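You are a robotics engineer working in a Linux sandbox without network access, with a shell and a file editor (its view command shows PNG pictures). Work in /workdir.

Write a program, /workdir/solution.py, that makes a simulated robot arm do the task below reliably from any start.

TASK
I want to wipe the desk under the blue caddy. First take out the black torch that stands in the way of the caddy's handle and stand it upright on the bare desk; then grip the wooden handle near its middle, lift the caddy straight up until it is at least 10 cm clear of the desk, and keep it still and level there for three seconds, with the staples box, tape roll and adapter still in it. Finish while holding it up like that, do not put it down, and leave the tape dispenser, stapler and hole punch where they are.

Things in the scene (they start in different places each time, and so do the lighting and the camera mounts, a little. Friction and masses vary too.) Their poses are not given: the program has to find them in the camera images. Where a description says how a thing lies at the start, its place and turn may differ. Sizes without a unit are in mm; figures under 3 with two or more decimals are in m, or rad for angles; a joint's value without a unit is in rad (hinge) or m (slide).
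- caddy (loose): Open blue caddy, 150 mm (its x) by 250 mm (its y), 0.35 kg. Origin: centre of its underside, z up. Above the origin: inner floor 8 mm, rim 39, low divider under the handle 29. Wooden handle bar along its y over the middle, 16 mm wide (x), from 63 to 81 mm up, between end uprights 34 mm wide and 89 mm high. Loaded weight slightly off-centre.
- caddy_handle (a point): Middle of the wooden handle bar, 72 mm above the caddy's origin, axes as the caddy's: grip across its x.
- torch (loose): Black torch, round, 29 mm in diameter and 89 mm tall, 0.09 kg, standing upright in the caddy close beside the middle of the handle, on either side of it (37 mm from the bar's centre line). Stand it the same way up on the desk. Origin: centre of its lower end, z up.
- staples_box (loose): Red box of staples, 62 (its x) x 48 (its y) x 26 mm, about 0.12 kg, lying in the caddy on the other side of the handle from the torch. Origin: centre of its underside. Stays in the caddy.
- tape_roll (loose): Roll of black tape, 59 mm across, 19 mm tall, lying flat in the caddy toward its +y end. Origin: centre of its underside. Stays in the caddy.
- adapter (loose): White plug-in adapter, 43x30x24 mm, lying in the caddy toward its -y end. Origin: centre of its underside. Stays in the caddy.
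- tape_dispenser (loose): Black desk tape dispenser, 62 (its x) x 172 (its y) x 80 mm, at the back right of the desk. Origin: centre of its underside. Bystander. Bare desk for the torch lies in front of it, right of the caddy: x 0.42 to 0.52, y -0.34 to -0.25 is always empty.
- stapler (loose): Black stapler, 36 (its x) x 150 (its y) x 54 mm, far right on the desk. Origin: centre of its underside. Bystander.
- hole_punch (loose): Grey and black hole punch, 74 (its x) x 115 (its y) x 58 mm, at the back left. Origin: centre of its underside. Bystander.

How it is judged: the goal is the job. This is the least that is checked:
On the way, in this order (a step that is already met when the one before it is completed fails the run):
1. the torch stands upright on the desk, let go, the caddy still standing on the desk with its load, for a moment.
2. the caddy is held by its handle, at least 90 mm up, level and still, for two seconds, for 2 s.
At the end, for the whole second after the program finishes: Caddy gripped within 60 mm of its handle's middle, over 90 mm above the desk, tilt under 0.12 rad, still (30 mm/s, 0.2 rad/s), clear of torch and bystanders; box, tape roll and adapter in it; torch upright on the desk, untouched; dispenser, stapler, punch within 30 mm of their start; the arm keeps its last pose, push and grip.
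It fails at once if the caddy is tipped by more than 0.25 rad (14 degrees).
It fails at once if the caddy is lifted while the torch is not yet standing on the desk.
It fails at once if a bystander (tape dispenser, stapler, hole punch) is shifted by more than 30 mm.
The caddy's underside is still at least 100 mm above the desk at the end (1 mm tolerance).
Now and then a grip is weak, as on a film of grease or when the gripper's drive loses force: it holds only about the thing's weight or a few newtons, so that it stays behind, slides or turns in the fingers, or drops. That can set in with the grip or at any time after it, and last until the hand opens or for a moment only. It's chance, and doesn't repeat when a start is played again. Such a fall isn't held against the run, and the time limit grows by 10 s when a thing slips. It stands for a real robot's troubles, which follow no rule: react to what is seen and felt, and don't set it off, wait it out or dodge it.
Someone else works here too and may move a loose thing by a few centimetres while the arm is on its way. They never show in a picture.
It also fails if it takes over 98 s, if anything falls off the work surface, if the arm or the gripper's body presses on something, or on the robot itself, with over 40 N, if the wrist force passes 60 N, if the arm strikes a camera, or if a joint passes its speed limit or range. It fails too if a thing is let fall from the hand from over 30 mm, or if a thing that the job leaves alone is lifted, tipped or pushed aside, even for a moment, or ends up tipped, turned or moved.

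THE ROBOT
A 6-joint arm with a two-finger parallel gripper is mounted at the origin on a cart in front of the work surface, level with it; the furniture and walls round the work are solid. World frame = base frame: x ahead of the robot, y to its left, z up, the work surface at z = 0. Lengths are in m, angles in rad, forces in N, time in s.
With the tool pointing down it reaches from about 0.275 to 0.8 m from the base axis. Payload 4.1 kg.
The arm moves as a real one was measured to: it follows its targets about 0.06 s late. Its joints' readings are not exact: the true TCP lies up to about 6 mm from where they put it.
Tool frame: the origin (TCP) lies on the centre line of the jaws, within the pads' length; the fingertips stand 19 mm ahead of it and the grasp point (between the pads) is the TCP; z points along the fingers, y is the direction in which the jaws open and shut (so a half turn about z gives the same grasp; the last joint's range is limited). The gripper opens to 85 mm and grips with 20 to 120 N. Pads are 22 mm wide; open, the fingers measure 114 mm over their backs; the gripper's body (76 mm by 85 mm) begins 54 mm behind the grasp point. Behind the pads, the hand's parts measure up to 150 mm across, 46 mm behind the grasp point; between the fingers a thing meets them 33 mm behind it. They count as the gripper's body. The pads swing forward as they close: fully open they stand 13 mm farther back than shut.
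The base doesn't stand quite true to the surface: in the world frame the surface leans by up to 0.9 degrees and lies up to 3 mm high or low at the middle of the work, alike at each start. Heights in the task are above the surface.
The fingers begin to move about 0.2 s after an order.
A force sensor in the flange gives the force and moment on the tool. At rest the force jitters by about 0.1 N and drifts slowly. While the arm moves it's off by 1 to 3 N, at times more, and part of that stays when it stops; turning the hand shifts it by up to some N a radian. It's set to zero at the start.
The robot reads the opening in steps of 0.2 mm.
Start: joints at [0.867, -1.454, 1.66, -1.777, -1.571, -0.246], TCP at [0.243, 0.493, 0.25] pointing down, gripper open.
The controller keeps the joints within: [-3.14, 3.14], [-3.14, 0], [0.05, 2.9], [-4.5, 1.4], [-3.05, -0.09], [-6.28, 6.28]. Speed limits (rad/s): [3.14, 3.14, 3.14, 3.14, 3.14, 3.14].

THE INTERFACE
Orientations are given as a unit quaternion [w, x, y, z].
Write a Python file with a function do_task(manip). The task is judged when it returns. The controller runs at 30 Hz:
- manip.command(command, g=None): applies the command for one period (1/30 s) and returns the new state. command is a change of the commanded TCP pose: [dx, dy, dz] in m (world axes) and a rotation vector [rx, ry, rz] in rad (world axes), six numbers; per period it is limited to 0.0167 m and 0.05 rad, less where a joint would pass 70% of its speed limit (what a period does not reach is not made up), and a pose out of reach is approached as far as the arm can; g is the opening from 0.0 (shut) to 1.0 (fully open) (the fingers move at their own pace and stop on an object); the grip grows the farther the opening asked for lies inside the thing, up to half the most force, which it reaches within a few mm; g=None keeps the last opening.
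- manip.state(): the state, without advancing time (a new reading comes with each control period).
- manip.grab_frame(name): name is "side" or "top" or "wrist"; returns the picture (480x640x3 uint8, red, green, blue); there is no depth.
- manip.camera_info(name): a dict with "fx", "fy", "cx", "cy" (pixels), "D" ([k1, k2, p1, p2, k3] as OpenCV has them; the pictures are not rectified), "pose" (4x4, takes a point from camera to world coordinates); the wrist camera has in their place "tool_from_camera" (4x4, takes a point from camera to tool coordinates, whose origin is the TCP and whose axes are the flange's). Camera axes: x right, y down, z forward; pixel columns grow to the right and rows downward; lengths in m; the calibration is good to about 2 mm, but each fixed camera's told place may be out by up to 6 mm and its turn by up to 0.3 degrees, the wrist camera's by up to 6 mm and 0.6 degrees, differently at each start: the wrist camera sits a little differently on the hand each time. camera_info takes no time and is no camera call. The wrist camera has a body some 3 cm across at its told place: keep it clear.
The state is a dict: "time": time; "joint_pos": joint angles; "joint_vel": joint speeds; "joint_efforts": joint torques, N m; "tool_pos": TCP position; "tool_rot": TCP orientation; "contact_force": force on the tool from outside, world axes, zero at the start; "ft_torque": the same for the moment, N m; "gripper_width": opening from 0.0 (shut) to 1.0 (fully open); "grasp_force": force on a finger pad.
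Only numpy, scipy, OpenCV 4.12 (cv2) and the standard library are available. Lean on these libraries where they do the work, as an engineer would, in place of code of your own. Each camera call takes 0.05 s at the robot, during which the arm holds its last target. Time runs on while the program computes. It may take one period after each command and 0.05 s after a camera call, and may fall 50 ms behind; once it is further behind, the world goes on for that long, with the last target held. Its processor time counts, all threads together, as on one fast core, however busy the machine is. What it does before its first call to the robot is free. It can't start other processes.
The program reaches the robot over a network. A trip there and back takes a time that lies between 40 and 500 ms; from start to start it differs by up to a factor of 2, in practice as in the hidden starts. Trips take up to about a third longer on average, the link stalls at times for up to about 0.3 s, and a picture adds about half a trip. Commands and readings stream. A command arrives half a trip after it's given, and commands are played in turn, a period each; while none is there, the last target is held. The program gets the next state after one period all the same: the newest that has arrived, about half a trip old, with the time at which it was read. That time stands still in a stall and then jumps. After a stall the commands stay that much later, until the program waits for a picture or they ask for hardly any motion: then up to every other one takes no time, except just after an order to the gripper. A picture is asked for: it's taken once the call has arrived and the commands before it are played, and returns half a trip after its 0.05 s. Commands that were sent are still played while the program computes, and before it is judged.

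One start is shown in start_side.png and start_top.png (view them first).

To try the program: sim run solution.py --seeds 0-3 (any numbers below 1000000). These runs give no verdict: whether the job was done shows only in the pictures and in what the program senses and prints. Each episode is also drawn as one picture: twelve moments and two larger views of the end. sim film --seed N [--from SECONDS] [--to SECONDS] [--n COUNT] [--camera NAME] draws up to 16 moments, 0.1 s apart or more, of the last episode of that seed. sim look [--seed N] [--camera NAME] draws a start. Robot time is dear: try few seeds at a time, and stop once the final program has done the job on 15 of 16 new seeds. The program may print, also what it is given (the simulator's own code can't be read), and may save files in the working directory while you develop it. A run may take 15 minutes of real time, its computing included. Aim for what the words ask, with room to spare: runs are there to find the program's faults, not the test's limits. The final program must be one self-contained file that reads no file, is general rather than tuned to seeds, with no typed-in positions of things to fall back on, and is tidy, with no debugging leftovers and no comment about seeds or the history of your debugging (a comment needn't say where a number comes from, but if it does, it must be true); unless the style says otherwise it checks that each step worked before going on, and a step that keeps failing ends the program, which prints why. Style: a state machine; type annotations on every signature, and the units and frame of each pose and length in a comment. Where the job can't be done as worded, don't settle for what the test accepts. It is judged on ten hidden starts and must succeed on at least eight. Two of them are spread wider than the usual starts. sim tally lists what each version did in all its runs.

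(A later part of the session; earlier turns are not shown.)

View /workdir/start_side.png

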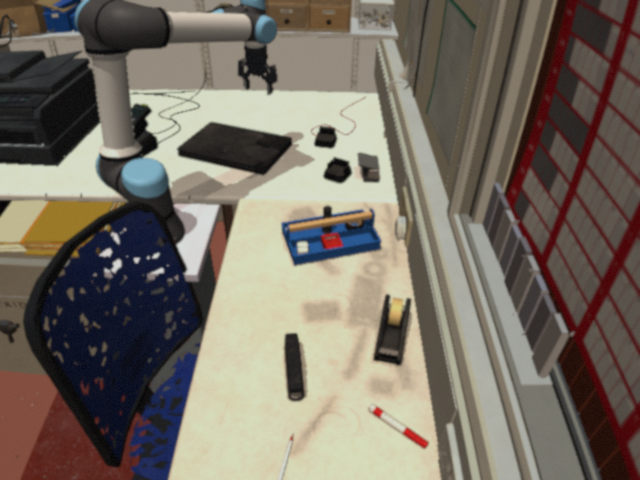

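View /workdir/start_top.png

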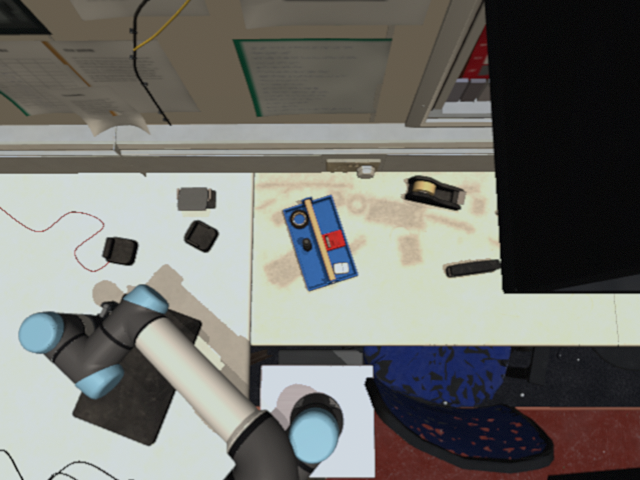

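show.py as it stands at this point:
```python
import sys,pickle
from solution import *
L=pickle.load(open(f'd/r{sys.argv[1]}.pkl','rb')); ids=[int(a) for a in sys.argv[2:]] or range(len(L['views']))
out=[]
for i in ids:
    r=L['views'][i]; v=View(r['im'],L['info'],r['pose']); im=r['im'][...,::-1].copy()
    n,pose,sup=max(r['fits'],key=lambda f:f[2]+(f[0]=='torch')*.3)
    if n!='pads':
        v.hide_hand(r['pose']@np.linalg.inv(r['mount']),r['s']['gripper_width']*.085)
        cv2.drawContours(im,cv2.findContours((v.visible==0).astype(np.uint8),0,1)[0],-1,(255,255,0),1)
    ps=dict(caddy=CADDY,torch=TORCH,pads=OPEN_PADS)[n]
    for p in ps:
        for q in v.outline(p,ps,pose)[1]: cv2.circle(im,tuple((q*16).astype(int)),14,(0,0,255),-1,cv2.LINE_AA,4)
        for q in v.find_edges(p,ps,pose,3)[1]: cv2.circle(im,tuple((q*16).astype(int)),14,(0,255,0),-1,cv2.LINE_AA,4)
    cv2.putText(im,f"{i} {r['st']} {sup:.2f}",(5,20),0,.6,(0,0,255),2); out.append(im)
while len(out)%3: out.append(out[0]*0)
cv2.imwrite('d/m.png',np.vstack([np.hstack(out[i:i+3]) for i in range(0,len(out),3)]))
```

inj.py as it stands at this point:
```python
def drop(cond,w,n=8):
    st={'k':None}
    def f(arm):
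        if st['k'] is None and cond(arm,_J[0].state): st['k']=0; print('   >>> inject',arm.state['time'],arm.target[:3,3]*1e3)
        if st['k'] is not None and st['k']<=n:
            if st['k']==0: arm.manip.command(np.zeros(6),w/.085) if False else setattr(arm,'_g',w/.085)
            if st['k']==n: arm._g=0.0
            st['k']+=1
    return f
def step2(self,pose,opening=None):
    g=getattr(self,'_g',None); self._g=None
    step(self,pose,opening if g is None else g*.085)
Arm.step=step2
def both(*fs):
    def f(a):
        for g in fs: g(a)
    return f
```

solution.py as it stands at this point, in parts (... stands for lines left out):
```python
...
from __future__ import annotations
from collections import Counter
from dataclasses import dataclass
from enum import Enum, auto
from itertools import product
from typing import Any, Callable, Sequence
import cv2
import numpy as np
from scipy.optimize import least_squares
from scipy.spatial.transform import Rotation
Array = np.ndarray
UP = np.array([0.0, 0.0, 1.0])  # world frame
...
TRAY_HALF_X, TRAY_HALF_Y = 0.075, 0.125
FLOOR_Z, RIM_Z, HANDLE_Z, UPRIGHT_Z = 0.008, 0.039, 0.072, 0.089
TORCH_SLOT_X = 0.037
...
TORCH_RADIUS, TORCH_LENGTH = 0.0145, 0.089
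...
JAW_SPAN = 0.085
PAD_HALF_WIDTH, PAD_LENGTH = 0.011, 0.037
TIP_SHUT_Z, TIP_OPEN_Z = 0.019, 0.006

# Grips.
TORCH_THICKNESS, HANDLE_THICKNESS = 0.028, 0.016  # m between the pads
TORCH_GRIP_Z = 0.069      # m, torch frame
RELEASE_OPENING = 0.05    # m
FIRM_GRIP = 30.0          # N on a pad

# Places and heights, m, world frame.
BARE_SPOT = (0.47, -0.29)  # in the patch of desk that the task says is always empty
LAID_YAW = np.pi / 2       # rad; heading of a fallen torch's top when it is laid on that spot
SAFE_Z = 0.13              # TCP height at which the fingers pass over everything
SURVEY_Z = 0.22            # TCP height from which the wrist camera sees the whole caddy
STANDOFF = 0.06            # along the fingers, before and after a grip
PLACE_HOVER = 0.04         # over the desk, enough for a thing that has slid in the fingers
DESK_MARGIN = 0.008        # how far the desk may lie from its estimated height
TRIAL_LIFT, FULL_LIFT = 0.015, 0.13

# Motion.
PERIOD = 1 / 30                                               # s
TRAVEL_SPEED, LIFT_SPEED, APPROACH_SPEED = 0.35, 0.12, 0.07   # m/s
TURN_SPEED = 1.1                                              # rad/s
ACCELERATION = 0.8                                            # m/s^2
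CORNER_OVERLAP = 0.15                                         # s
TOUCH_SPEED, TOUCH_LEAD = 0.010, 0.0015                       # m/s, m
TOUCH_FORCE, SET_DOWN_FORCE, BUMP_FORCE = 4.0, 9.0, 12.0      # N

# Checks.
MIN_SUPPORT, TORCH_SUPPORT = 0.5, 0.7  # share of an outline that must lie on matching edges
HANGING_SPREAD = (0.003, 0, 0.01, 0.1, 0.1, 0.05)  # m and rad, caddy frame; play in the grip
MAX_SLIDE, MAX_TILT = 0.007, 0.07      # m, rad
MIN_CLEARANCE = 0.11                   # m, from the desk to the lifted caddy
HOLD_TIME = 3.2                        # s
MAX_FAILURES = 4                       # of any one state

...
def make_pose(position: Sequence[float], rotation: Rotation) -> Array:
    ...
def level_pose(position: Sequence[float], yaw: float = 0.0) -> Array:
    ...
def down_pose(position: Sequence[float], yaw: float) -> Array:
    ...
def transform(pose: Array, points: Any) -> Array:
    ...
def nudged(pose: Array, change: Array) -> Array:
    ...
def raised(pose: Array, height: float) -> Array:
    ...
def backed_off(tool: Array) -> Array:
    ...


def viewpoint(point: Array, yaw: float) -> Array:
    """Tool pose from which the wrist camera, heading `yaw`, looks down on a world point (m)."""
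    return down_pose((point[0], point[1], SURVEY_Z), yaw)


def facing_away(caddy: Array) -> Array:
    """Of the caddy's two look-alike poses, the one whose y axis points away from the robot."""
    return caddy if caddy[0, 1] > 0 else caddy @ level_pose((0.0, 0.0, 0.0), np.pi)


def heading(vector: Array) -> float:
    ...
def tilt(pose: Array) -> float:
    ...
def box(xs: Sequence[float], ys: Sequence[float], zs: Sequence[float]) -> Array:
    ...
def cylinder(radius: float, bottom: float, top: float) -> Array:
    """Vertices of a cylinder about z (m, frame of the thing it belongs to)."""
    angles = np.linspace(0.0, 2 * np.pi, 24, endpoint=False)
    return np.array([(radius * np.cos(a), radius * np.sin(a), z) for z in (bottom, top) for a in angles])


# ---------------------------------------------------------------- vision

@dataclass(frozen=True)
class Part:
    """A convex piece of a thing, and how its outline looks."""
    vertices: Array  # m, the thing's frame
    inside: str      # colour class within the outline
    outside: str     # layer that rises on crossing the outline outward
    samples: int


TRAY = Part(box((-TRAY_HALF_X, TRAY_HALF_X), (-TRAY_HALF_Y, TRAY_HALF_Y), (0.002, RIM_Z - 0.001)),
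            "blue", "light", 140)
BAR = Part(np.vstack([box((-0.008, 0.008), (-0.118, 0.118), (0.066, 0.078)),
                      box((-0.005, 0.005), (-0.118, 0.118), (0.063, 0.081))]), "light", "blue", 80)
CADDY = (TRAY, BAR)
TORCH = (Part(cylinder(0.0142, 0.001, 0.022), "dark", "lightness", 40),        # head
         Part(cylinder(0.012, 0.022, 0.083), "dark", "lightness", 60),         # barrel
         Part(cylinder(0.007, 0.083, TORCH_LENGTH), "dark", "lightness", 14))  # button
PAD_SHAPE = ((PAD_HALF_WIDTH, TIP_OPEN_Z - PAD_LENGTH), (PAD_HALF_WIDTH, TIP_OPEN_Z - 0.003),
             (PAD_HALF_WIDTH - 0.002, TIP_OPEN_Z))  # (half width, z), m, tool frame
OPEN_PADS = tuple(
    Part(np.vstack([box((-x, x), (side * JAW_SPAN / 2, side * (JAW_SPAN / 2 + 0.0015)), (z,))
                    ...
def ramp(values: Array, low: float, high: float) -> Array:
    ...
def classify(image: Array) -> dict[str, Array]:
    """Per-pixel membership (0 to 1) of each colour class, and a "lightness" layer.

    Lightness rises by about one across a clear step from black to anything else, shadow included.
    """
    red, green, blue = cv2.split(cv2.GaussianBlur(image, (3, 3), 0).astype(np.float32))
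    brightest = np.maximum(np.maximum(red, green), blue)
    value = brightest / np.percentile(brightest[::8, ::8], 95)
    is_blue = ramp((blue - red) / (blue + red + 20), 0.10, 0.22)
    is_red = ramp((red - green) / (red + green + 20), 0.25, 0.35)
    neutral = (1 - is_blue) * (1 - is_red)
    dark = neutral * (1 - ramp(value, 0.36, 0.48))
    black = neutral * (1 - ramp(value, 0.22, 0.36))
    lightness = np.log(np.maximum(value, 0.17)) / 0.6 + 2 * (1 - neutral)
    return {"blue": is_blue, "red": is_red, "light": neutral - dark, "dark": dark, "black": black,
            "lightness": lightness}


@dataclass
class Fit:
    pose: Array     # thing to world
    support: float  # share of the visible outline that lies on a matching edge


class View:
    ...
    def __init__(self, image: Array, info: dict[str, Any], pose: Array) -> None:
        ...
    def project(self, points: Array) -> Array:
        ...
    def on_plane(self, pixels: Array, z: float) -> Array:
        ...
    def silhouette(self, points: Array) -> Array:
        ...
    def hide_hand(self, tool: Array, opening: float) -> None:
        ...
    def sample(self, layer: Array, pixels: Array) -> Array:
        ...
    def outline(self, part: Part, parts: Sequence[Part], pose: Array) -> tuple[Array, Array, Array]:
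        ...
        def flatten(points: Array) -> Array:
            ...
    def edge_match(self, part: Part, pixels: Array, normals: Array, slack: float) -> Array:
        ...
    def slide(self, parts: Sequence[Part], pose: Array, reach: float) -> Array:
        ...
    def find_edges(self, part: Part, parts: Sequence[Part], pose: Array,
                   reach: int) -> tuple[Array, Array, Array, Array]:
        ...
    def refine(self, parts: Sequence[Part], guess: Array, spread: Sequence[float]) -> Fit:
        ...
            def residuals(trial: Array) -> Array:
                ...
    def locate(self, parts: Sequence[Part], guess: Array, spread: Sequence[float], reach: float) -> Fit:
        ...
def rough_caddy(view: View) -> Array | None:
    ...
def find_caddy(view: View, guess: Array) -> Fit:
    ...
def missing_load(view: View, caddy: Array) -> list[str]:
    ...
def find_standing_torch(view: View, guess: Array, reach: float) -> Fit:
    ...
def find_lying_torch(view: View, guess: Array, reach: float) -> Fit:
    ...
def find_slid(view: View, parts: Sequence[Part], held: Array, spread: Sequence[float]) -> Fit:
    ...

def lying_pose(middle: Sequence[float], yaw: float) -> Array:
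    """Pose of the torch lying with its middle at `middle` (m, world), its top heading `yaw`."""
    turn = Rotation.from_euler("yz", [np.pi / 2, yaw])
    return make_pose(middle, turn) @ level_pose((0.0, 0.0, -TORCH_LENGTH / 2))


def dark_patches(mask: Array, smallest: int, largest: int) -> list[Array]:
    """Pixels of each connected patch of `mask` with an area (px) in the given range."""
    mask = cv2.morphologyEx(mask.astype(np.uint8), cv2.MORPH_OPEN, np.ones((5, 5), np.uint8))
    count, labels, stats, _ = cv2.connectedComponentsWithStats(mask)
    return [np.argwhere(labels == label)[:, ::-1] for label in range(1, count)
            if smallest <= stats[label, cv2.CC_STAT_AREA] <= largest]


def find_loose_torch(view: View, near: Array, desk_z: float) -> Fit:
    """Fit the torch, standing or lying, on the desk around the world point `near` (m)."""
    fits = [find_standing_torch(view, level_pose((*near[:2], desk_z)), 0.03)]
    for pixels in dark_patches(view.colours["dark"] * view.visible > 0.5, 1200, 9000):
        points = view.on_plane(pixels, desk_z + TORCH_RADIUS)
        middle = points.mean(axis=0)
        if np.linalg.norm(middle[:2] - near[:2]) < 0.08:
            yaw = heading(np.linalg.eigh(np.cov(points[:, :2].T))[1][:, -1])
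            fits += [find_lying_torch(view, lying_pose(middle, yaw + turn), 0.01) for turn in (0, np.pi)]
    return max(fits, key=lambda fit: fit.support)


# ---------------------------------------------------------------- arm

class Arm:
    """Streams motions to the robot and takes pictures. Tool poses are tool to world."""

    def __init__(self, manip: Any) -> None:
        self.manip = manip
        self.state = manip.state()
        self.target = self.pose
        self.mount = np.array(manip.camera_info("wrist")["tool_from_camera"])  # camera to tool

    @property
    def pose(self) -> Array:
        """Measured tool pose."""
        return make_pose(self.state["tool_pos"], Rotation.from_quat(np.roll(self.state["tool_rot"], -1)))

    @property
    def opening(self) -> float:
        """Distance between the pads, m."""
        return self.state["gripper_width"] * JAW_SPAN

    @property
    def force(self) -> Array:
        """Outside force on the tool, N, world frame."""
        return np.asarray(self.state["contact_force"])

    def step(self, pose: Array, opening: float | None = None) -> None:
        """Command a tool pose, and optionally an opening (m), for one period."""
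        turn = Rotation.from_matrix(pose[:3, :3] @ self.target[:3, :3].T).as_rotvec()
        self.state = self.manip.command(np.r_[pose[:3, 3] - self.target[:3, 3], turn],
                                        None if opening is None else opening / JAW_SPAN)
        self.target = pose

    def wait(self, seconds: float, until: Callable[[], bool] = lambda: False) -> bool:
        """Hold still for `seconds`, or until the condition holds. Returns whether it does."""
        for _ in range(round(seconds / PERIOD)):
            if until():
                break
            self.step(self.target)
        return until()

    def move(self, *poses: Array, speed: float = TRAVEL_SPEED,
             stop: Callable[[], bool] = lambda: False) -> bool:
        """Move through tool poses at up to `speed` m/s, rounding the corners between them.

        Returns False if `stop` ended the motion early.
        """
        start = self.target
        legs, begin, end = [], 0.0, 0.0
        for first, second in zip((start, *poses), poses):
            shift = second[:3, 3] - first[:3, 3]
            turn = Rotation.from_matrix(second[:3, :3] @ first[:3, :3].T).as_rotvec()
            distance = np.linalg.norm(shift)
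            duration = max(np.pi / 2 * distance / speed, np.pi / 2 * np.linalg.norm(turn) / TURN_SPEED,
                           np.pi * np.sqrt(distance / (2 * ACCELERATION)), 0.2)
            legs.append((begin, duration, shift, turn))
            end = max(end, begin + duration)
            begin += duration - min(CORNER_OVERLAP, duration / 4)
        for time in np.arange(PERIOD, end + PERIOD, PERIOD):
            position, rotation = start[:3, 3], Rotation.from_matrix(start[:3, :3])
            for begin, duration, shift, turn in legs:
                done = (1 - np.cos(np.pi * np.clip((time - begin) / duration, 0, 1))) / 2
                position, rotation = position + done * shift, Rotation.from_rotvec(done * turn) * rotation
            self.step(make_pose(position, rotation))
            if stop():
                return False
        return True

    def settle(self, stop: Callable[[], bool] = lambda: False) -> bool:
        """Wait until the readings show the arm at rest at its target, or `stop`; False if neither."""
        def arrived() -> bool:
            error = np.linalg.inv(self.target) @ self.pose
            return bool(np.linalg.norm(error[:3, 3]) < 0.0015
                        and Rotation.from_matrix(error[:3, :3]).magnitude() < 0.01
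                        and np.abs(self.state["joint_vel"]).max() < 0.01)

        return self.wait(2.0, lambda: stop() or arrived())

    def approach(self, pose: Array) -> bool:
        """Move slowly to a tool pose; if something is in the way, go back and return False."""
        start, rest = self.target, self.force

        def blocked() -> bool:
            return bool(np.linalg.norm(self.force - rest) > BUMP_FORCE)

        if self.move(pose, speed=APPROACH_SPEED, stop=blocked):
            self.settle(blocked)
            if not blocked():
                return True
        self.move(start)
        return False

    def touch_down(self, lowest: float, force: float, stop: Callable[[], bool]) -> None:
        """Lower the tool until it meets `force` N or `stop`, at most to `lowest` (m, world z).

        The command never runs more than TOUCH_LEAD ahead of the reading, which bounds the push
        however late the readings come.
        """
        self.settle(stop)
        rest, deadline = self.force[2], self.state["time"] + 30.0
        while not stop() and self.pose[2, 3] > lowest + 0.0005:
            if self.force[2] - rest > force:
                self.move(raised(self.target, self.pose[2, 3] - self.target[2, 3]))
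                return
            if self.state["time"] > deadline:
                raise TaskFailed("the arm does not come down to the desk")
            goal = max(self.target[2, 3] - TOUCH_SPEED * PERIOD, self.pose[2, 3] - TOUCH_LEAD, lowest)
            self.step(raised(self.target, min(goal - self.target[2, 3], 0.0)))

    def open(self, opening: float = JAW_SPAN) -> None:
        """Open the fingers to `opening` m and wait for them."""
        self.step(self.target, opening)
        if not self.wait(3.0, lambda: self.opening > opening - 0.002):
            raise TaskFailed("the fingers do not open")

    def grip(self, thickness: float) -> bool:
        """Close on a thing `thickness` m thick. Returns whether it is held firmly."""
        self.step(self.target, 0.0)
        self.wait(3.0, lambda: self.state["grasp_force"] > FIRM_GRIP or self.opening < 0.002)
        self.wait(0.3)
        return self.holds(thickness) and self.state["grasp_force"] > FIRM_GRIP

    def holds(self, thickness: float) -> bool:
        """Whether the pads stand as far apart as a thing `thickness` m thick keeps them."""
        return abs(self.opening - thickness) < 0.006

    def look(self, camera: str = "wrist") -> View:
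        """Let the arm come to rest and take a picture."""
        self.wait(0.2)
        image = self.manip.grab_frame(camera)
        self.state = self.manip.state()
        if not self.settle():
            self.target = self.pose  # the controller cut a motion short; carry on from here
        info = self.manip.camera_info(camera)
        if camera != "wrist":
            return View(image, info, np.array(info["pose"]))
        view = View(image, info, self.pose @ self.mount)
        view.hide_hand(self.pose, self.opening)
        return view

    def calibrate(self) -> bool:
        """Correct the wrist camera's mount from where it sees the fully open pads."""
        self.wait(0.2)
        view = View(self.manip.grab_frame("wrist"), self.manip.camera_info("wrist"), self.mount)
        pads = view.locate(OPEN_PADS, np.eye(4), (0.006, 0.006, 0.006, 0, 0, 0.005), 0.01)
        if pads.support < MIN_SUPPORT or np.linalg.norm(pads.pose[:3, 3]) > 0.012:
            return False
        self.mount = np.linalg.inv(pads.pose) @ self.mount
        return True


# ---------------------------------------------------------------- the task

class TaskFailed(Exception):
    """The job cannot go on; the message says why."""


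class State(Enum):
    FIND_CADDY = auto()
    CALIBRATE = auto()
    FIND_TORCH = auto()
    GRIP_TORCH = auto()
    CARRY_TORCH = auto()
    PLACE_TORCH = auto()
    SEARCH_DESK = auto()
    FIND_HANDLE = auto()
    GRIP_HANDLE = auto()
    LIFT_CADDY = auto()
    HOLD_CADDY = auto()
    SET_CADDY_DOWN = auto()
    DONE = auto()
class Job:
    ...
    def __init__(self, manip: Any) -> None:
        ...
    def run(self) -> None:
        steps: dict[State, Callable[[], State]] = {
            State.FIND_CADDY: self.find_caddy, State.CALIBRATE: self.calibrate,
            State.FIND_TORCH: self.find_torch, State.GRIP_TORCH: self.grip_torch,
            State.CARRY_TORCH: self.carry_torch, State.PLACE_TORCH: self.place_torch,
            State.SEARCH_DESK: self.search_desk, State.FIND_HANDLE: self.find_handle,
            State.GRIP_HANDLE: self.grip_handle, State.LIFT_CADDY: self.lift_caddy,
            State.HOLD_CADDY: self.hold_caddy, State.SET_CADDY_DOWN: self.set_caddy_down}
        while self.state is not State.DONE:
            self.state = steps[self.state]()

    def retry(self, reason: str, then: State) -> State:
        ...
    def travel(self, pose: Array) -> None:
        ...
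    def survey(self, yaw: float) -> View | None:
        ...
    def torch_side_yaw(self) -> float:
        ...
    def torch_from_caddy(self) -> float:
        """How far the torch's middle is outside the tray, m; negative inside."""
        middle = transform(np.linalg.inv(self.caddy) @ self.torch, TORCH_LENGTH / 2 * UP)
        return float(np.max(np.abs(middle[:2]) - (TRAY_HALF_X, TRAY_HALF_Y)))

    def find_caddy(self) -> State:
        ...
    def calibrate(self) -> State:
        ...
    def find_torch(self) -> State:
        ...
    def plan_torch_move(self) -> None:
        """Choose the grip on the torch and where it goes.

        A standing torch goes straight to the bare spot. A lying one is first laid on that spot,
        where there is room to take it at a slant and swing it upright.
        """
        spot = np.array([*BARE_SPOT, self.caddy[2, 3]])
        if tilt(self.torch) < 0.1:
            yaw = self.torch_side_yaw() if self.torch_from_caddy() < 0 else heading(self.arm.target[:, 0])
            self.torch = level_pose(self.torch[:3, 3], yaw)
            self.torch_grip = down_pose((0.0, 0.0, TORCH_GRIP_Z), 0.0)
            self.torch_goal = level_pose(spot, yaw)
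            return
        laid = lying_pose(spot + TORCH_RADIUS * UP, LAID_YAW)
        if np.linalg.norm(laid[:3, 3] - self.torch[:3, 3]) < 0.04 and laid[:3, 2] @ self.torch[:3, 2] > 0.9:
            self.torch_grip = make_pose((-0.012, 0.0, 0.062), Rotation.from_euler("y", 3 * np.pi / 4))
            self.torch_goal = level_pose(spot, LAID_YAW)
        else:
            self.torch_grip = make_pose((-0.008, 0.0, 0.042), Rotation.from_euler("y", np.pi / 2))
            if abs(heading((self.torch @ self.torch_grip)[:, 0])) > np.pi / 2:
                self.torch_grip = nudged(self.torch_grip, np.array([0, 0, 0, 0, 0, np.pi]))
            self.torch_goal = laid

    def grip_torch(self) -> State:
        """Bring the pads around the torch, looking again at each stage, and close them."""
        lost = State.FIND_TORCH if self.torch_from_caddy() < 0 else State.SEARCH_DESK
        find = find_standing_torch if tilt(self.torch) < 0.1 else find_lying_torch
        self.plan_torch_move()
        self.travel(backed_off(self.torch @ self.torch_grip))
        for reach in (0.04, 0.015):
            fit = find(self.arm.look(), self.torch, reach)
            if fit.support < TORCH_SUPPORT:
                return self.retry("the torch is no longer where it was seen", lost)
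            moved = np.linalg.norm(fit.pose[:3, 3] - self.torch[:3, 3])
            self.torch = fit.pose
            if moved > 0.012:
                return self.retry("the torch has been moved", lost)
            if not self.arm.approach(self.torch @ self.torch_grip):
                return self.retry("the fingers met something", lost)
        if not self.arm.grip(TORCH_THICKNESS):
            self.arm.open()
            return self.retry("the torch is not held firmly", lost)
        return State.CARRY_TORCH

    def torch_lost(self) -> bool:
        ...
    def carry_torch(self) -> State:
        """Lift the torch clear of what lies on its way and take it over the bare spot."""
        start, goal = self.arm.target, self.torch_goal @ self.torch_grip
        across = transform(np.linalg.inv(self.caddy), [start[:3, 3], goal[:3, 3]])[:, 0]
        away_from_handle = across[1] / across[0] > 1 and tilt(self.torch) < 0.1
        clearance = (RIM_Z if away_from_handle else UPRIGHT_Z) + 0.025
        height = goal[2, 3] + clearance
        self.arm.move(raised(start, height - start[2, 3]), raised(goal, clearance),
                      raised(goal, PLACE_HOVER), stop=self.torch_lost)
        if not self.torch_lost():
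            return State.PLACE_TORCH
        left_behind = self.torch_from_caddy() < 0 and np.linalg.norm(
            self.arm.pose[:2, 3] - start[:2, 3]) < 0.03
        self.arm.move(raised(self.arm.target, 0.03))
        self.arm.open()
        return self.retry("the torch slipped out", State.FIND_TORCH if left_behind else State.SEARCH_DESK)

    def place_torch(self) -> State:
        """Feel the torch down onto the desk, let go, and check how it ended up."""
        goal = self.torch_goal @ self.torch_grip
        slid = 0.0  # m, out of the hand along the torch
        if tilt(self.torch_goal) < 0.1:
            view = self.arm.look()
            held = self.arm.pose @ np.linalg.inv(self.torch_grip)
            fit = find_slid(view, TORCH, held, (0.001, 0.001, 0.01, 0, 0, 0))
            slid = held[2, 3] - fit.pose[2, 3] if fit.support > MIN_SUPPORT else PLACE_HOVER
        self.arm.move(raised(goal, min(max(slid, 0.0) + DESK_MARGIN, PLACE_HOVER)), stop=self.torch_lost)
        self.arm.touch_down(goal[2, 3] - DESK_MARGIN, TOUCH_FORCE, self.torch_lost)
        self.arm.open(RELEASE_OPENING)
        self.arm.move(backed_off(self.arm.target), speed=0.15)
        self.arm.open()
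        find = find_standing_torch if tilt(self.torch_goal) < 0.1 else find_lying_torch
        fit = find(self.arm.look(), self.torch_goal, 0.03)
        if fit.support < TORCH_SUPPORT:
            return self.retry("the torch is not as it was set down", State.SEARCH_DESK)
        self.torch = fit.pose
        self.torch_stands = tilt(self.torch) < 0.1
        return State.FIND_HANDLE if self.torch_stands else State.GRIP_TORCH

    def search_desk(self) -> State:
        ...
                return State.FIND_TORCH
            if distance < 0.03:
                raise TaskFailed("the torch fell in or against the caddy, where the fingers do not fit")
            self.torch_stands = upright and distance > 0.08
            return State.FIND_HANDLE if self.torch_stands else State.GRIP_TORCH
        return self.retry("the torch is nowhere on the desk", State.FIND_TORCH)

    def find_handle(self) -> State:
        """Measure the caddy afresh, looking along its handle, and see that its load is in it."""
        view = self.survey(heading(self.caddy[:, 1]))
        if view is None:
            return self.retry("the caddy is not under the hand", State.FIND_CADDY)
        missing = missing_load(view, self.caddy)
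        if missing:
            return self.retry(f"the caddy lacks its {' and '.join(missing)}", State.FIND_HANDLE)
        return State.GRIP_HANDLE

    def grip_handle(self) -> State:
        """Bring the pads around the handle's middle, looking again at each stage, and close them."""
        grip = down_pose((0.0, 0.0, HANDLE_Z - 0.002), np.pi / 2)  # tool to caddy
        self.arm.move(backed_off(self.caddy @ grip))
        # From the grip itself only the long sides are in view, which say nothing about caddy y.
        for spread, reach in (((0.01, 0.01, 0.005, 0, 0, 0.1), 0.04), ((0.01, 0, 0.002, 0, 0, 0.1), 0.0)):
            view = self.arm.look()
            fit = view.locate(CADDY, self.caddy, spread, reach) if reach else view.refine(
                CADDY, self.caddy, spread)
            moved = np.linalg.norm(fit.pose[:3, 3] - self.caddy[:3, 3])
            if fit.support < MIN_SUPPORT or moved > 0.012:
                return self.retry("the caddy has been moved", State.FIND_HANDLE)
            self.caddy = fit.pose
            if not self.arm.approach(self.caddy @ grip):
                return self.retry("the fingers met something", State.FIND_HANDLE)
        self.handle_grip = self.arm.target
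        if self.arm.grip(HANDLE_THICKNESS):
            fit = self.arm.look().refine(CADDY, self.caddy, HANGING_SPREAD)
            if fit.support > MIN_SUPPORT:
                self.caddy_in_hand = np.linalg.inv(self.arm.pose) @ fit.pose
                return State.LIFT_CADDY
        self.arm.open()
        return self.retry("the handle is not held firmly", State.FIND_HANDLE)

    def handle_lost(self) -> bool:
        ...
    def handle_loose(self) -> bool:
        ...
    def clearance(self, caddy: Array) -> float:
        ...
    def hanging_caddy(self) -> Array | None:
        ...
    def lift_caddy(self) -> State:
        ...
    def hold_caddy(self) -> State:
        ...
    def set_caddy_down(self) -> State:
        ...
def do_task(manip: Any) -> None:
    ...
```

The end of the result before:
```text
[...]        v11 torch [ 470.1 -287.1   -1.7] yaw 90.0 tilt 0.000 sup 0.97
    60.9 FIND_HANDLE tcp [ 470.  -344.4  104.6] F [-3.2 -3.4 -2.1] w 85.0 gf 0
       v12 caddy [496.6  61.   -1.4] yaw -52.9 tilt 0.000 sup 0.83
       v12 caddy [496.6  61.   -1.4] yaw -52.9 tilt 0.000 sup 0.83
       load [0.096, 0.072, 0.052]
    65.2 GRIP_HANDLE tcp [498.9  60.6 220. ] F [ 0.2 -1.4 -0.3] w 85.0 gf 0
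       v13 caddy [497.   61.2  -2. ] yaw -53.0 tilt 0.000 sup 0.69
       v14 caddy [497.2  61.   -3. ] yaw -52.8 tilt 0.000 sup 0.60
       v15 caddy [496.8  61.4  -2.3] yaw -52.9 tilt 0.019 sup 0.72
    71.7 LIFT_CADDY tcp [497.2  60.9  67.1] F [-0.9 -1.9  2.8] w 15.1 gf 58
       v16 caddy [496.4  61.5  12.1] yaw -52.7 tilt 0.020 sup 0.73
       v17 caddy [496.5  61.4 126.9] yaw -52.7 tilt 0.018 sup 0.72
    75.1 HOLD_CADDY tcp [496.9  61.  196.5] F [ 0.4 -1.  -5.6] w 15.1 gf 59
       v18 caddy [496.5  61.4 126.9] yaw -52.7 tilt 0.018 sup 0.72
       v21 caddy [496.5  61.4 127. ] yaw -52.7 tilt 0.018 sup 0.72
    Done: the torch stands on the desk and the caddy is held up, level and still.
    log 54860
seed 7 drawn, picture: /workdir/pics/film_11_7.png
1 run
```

```bash
cd /workdir; python3 show.py 54860 1 4 5 6 7 9 10 11 14
```

View /workdir/d/m.png

View /workdir/pics/film_11_7.png

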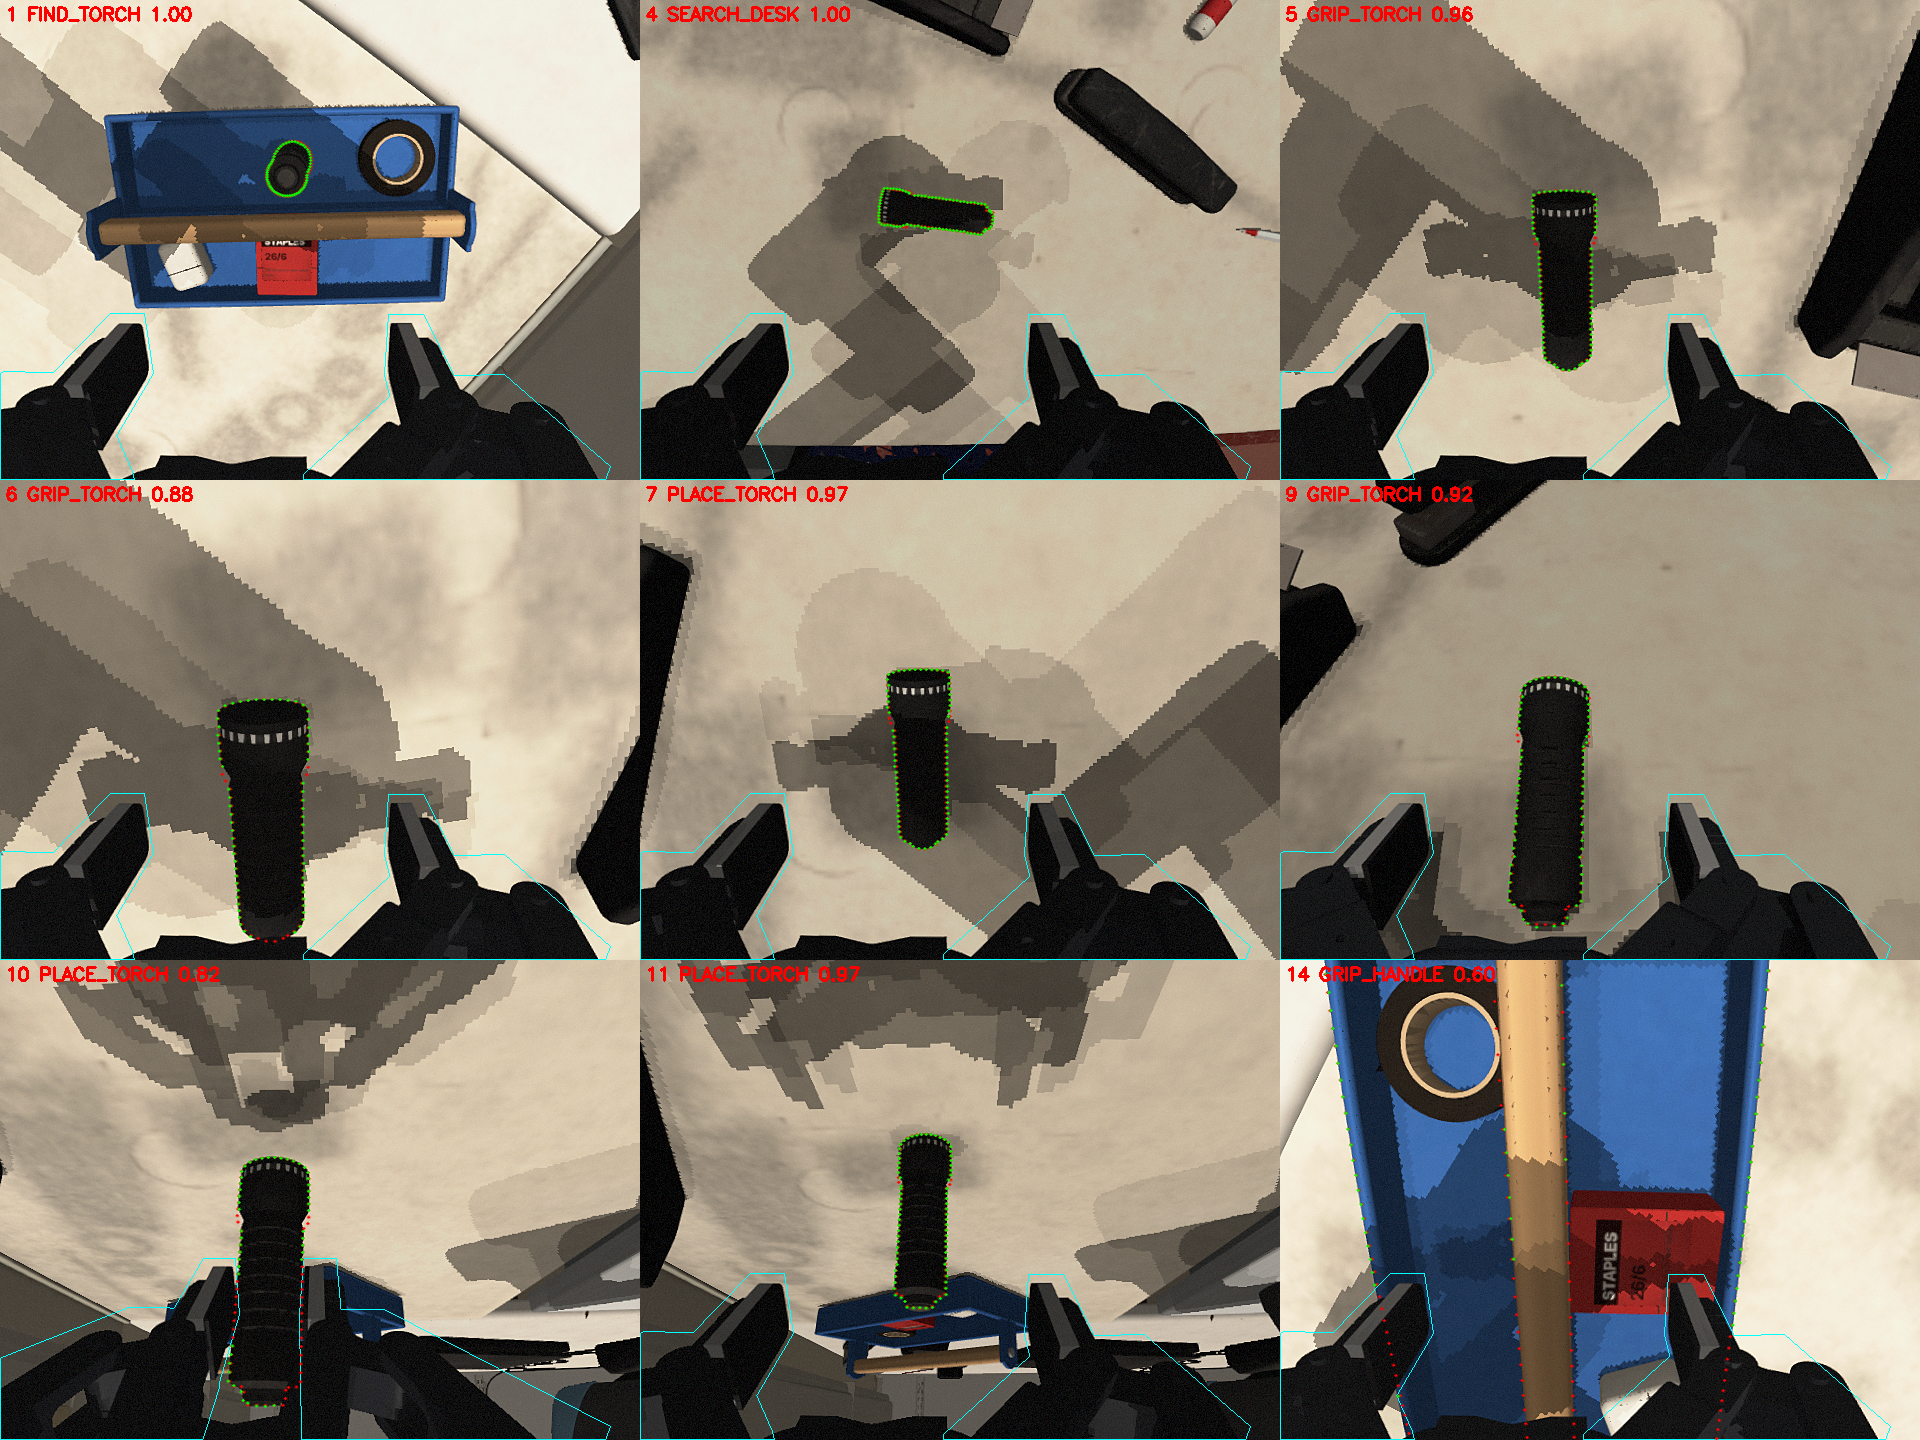

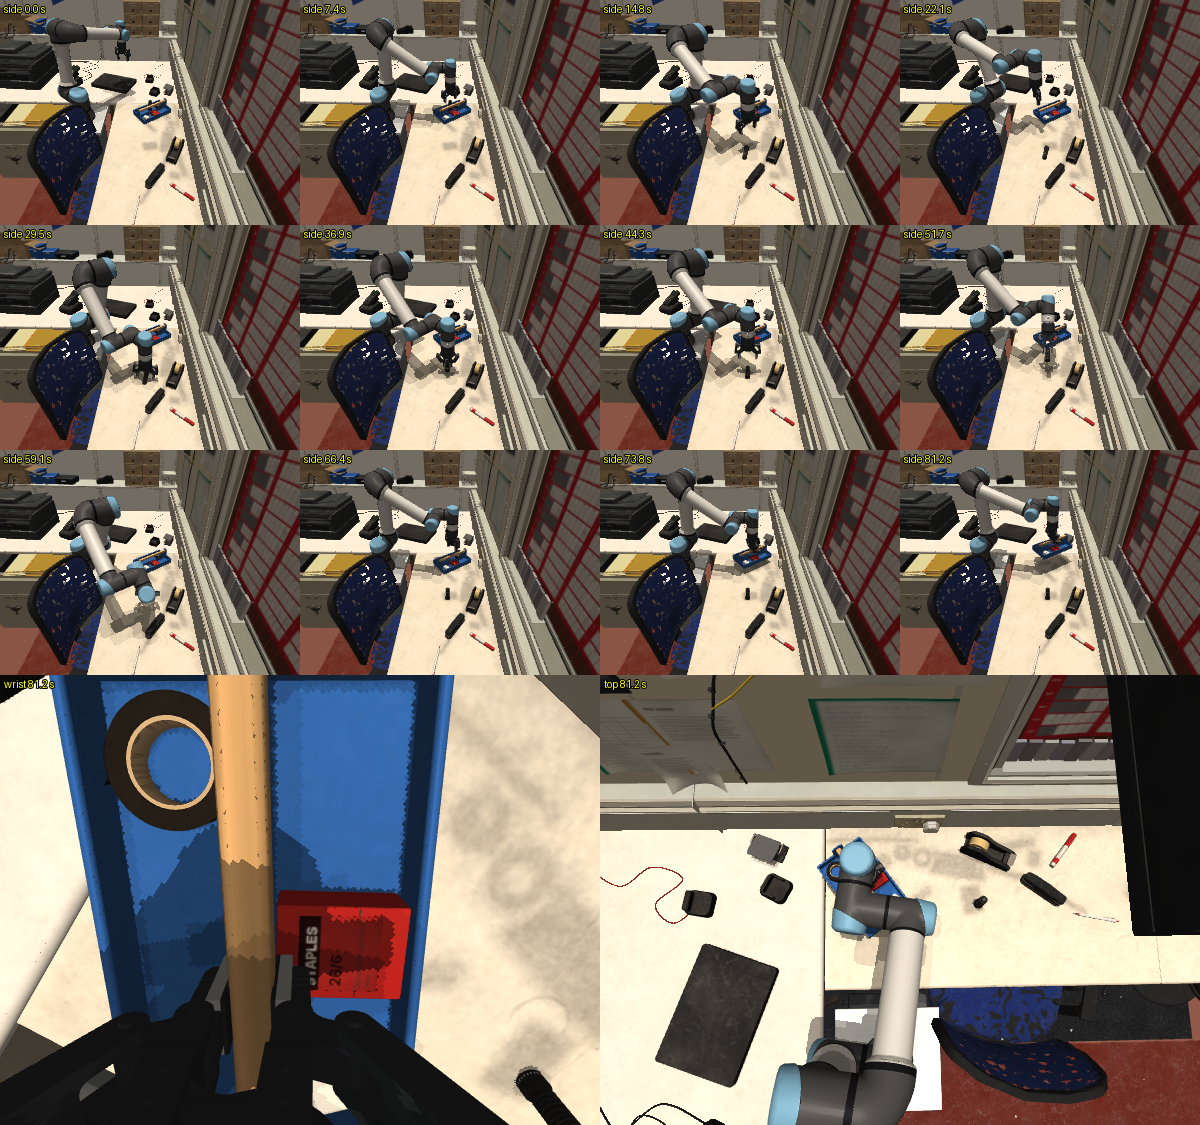

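```bash
cd /workdir; python3 - <<'E'
s=open('solution.py').read()
def rep(a,b):
    global s
    assert s.count(a)==1,a
    s=s.replace(a,b)
def cut(a,b,new):
    global s
    i=s.index(a); j=s.index(b,i); s=s[:i]+new+s[j:]
rep('"blue", "light", 140','"blue", "not_blue", 140')
rep('(0.063, 0.081))]), "light", "blue", 80)','(0.063, 0.081))]),\n           "light", "not_light", 80)')
cut('    return {"blue": is_blue','@dataclass','''    light = neutral - black
    return {"blue": is_blue, "not_blue": 1 - is_blue, "light": light, "not_light": 1 - light,
            "red": is_red, "dark": dark, "black": black, "lightness": lightness}


''')
rep('0.001, 0.022)','0.001, 0.019)'); rep('0.012, 0.022, 0.083','0.012, 0.019, 0.083')
rep('PLACE_HOVER = 0.04  ','PLACE_HOVER = 0.045 ')
rep('0.5, 0.7  #','0.5, 0.75  #')
rep('(RIM_Z if away_from_handle else UPRIGHT_Z) + 0.025','(RIM_Z if away_from_handle else UPRIGHT_Z) + CARRY_GAP')
rep('DESK_MARGIN = 0.008','CARRY_GAP = 0.04           # under the carried torch, enough if it slides in the fingers\nDESK_MARGIN = 0.008')
rep('RELEASE_OPENING = 0.05    # m','NARROW_OPENING = 0.055    # m; keeps the fingers off things beside the torch')
rep('self.arm.open(RELEASE_OPENING)','self.arm.open(NARROW_OPENING)')
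rep('''    for pixels in dark_patches(view.colours["dark"] * view.visible > 0.5, 1200, 9000):
''','''    for pixels in (patch for colour in ("dark", "black")
                   for patch in dark_patches(view.colours[colour] * view.visible > 0.5, 1200, 14000)):
''')
rep('''        self.plan_torch_move()
''','''        self.plan_torch_move()
        self.arm.step(self.arm.target, JAW_SPAN if is_upright(self.torch) else NARROW_OPENING)
''')
rep('''            self.arm.open()
            return self.retry("the torch is not held''','''            self.arm.open(NARROW_OPENING)
            return self.retry("the torch is not held''')
cut('''        find = find_standing_torch if tilt(self.torch_goal)''','    def find_handle','''        fit = find_loose_torch(self.arm.look(), torch_middle(self.torch_goal), self.caddy[2, 3])
        if fit.support < TORCH_SUPPORT:
            return self.retry("the torch is not where it was set down", State.SEARCH_DESK)
        self.torch = fit.pose
        if not (is_upright(self.torch) or lies_like(self.torch, self.torch_goal)):
            return self.retry("the torch fell over or rolled away", self.after_seeing_torch())
        return self.after_seeing_torch()

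    def search_desk(self) -> State:
        """Find a dropped torch: a new dark patch in the top view, then a close look at it."""
        self.travel(self.home)
        self.arm.open()
        view = self.arm.look("top")
        new = view.colours["dark"] - self.first_view.colours["dark"] > 0.5
        places = [view.on_plane(pixels, TORCH_RADIUS).mean(axis=0) for pixels in dark_patches(new, 50, 600)]
        places = [place for place in places if within_reach(place)]
        for place in sorted(places, key=lambda place: np.linalg.norm(place[:2] - BARE_SPOT))[:2]:
            self.travel(viewpoint(place, 0.0))
            fit = find_loose_torch(self.arm.look(), place, self.caddy[2, 3])
            if fit.support >= TORCH_SUPPORT:
                self.torch = fit.pose
                return self.after_seeing_torch()
        return self.retry("the torch is nowhere on the desk", State.FIND_TORCH)

    def after_seeing_torch(self) -> State:
        """What is to be done about the torch as it was last seen."""
        upright, distance = is_upright(self.torch), self.torch_from_caddy()
        if upright and distance < 0:
            return State.FIND_TORCH
        if not upright and distance < 0.03:
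            raise TaskFailed("the torch lies in or against the caddy, where the fingers do not fit")
        self.torch_stands = upright and distance > 0.06
        return State.FIND_HANDLE if self.torch_stands else State.GRIP_TORCH

''')
rep('''def dark_patches(''','''def torch_middle(torch: Array) -> Array:
    """Middle (m, world) of the torch at pose `torch`."""
    return transform(torch, (0.0, 0.0, TORCH_LENGTH / 2))


def is_upright(torch: Array) -> bool:
    return tilt(torch) < 0.1


def lies_like(torch: Array, goal: Array) -> bool:
    """Whether two torch poses agree to a few centimetres and roughly in direction."""
    return bool(np.linalg.norm(torch_middle(torch) - torch_middle(goal)) < 0.04
                and torch[:3, 2] @ goal[:3, 2] > 0.9)


def dark_patches(''')
rep('''def facing_away(''','''def within_reach(point: Array) -> bool:
    """Whether the tool, pointing down, can get over a world point (m)."""
    return 0.3 < np.linalg.norm(point[:2]) < 0.78


def facing_away(''')
rep('np.linalg.norm(laid[:3, 3] - self.torch[:3, 3]) < 0.04 and laid[:3, 2] @ self.torch[:3, 2] > 0.9','lies_like(self.torch, laid)')
rep('transform(np.linalg.inv(self.caddy) @ self.torch, TORCH_LENGTH / 2 * UP)','transform(np.linalg.inv(self.caddy), torch_middle(self.torch))')
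s=s.replace('tilt(self.torch) < 0.1','is_upright(self.torch)').replace('tilt(self.torch_goal) < 0.1','is_upright(self.torch_goal)')
rep('self.arm.move(backed_off(self.caddy @ grip))','self.travel(backed_off(self.caddy @ grip))')
rep('SAFE_Z = 0.13  ','SAFE_Z = 0.125 ')
open('solution.py','w').write(s)
s=open('inj.py').read()
s=s.replace("if st['k']==n: arm._g=0.0","if st['k']==n and _J[0].state is not State.SET_CADDY_DOWN: arm._g=0.0")
open('inj.py','w').write(s)
E
cat > t3.py <<'E'
import pickle,glob
from solution import *
for f in sorted(glob.glob('d/r*.pkl')):
  L=pickle.load(open(f,'rb')); o=[]
  for i,r in enumerate(L['views']):
    n,pose,sup=max(r['fits'],key=lambda f:f[2]+(f[0]=='torch')*.3)
    if n=='pads' or r['st']=='HOLD_CADDY': continue
    v=View(r['im'],L['info'],r['pose']); v.hide_hand(r['pose']@np.linalg.inv(r['mount']),r['s']['gripper_width']*.085)
    if n=='caddy': F=v.refine(CADDY,pose,HANGING_SPREAD) if tilt(pose)>1e-3 else find_caddy(v,pose) if r['s']['tool_pos'][2]>.1 else v.refine(CADDY,pose,(0.01, 0, 0.002, 0, 0, 0.1))
    elif r['st'] in('PLACE_TORCH','SEARCH_DESK') and r['s']['gripper_width']>.9: F=find_loose_torch(v,torch_middle(pose),-.002)
    else: F=v.refine(TORCH,pose,(.001,.001,.001,0,0,0))
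    o.append(f"{n[0]}{sup:.2f}>{F.support:.2f}/{np.linalg.norm(F.pose[:3,3]-pose[:3,3])*1e3:.1f}")
    if r['st']=='FIND_HANDLE': o.append(str(missing_load(v,pose)))
  print(f,*o)
E
python3 t3.py
(cat solution.py hooks.py inj.py; echo "INJECT=both(drop(lambda a,s:s is State.LIFT_CADDY and a.target[2,3]>.15,.03,4),drop(lambda a,s:s is State.HOLD_CADDY,.0153,4))") > devA.py; sim run devA.py --seeds 8
```

```text
d/r30434.pkl t1.00>1.00/1.5 t1.00>1.00/0.1 t0.97>1.00/0.3 t1.00>1.00/0.0 t1.00>1.00/0.6 c0.87>0.93/0.3 [] c0.77>0.90/1.6 c0.72>0.92/0.2 c0.83>0.95/0.1 c0.83>0.94/0.1 c0.74>0.95/0.1
d/r38223.pkl t1.00>1.00/6.9 t1.00>1.00/2.2 t1.00>0.99/1.6 t1.00>1.00/8.0 t1.00>1.00/2.2 t1.00>1.00/1.9 t1.00>1.00/0.0 t1.00>1.00/0.4 c0.88>0.93/0.1 [] c0.80>0.86/0.1 c0.83>0.93/0.8 c0.91>1.00/0.0 c0.91>1.00/0.0 c0.91>1.00/0.0
d/r40118.pkl t1.00>1.00/0.1 t1.00>1.00/0.0 t0.99>1.00/0.3 t0.98>1.00/0.1 t1.00>1.00/0.5 c0.88>0.93/0.3 [] c0.85>0.90/0.2 c0.79>0.98/0.2 c0.83>0.99/0.2 c0.83>0.99/0.2 c0.75>0.99/0.2
d/r53571.pkl t1.00>1.00/0.2 t1.00>1.00/0.9 t1.00>1.00/0.3 t1.00>1.00/1.2 t0.92>1.00/0.6 c0.84>0.87/0.5 [] c0.79>0.83/0.3 c0.86>0.94/0.1 c0.86>0.91/0.2 c0.86>0.90/0.2 c0.86>0.91/0.1
d/r54860.pkl t1.00>1.00/1.5 t1.00>1.00/0.7 t0.99>1.00/0.7 t1.00>1.00/0.3 t0.96>1.00/1.1 t0.88>0.94/1.5 t0.97>1.00/0.3 t0.99>1.00/0.5 t0.92>0.94/0.1 t0.82>0.90/0.2 t0.97>0.97/0.5 c0.83>0.93/0.4 [] c0.69>0.82/0.2 c0.60>0.93/0.1 c0.72>0.99/0.1 c0.73>0.97/0.1 c0.72>0.97/0.0
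d/r55319.pkl t1.00>1.00/3.6 t1.00>1.00/0.8 t0.97>1.00/1.2 t1.00>1.00/0.1 t1.00>1.00/0.2 c0.87>0.93/0.1 [] c0.73>0.79/0.2 c0.86>0.96/0.0 c0.89>0.97/0.0 c0.89>0.97/0.0 c0.89>0.97/0.0
d/r55729.pkl t1.00>1.00/11.1 t0.98>1.00/3.7 t0.99>1.00/2.9 t1.00>1.00/0.1 t1.00>1.00/0.1 c0.87>0.93/0.0 [] c0.77>0.86/0.2 c0.80>0.91/0.1 c0.87>0.94/0.0 c0.87>0.95/0.1 c0.86>0.95/0.1
seed 8: ran (44.69 s, 0.96 s of it while the program computed)
  peaks (forces smoothed over 0.04 s; joint_speed as a share of its limit): {'wrist_N': 16.57, 'joint_speed': 0.54}
  printed:
    0.5 FIND_CADDY tcp [243.1 493.3 250.3] F [-0.   0.1  0. ] w 85.0 gf 0
    0.5 CALIBRATE tcp [243.1 493.3 250.3] F [-0.   0.1  0. ] w 85.0 gf 0
       v0 pads [-0.4 -2.6 -3. ] yaw 0.7 tilt 0.000 sup 0.78
    3.3 FIND_TORCH tcp [542.  103.9 220.7] F [ 7.5  2.6 -0.4] w 85.0 gf 0
       v1 caddy [552.7  96.4  -3. ] yaw -9.5 tilt 0.000 sup 0.89
       v1 caddy [552.7  96.4  -3. ] yaw -9.5 tilt 0.000 sup 0.89
       v1 torch [515.8 100.4   5. ] yaw -9.5 tilt 0.000 sup 1.00
       v1 torch [515.8 100.4   5. ] yaw -9.5 tilt 0.000 sup 1.00
    4.5 GRIP_TORCH tcp [550.1  93.4 220. ] F [ 7.8  2.8 -0.1] w 85.0 gf 0
       v2 torch [516.3 101.    5. ] yaw 170.5 tilt 0.000 sup 1.00
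       v3 torch [516.3 100.8   5. ] yaw 170.5 tilt 0.000 sup 1.00
    9.5 CARRY_TORCH tcp [516.4 100.7  74.2] F [7.4 3.  2.8] w 27.6 gf 59
    12.6 PLACE_TORCH tcp [ 470.1 -290.1  162.8] F [ 7.4  2.7 -1. ] w 27.6 gf 59
       v4 torch [ 468.5 -289.5   43.6] yaw 170.5 tilt 0.000 sup 1.00
       v4 torch [ 468.5 -289.5   43.6] yaw 170.5 tilt 0.000 sup 1.00
       v4 torch [ 469.2 -289.9   41.1] yaw 170.5 tilt 0.000 sup 0.79
       v5 torch [ 470.2 -289.8   -3. ] yaw 0.0 tilt 0.000 sup 1.00
       v5 torch [ 540.1 -309.    11.5] yaw 149.7 tilt 1.571 sup 0.33
       v5 torch [ 457.3 -282.6   11.5] yaw -9.5 tilt 1.571 sup 0.44
       v5 torch [ 540.1 -309.    11.5] yaw 162.6 tilt 1.571 sup 0.33
       v5 torch [ 456.1 -286.1   11.5] yaw -26.6 tilt 1.571 sup 0.46
    18.1 FIND_HANDLE tcp [ 470.  -290.   126.8] F [ 7.6  2.8 -0.4] w 85.0 gf 0
       v6 caddy [551.6  94.9  -2.5] yaw -9.5 tilt 0.000 sup 0.93
       v6 caddy [551.6  94.9  -2.5] yaw -9.5 tilt 0.000 sup 0.93
       load [0.099, 0.068, 0.071]
    21.1 GRIP_HANDLE tcp [552.6  96.4 220. ] F [ 1.1 -0.5  0.2] w 85.0 gf 0
       v7 caddy [551.7  95.1  -2.1] yaw -9.5 tilt 0.000 sup 0.91
       v8 caddy [551.7  95.1  -2.7] yaw -9.4 tilt 0.000 sup 0.97
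       v9 caddy [551.2  95.2  -2.4] yaw -9.5 tilt 0.007 sup 0.97
    26.8 LIFT_CADDY tcp [551.8  95.1  67.4] F [ 1.8 -0.5  2. ] w 15.1 gf 58
       v10 caddy [551.3  95.1   9.9] yaw -9.0 tilt 0.011 sup 0.99
       >>> inject 28.5 [551.7  95.1 153.3]
    28.9 s, LIFT_CADDY: the caddy slipped; next SET_CADDY_DOWN
    28.9 SET_CADDY_DOWN tcp [551.5  95.2 173. ] F [ 2.3 -0.7  0.5] w 18.5 gf 0
    30.0 FIND_HANDLE tcp [551.7  95.1 191.9] F [ 1.3 -0.6 -0.4] w 85.0 gf 0
       v11 caddy [561.9  72.9  -2.1] yaw -9.5 tilt 0.000 sup 0.89
       v11 caddy [561.9  72.9  -2.1] yaw -9.5 tilt 0.000 sup 0.89
       load [0.096, 0.063, 0.053]
    31.0 GRIP_HANDLE tcp [551.7  95.1 220. ] F [ 1.4 -0.5 -0.3] w 85.0 gf 0
       v12 caddy [561.6  73.   -2.2] yaw -9.6 tilt 0.000 sup 0.88
       v13 caddy [561.7  73.   -2.8] yaw -9.5 tilt 0.000 sup 0.93
       v14 caddy [561.1  73.1  -2.5] yaw -9.5 tilt 0.007 sup 0.97
    36.6 LIFT_CADDY tcp [561.8  72.9  67.3] F [ 2.  -0.1  2.2] w 15.1 gf 58
       v15 caddy [560.8  73.1  11.8] yaw -9.3 tilt 0.006 sup 0.97
       v16 caddy [561.   73.1 126.7] yaw -9.2 tilt 0.004 sup 0.97
    39.5 HOLD_CADDY tcp [561.4  73.  196.7] F [ 1.2 -0.4 -5.4] w 15.1 gf 59
       >>> inject 39.5333 [561.7  73.  197.2]
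       v18 caddy [561.   73.1 126.7] yaw -9.3 tilt 0.004 sup 0.97
       v21 caddy [561.   73.1 126.7] yaw -9.2 tilt 0.004 sup 0.97
    Done: the torch stands on the desk and the caddy is held up, level and still.
    log 29229
seed 8 drawn, picture: /workdir/pics/film_12_8.png
1 run
```

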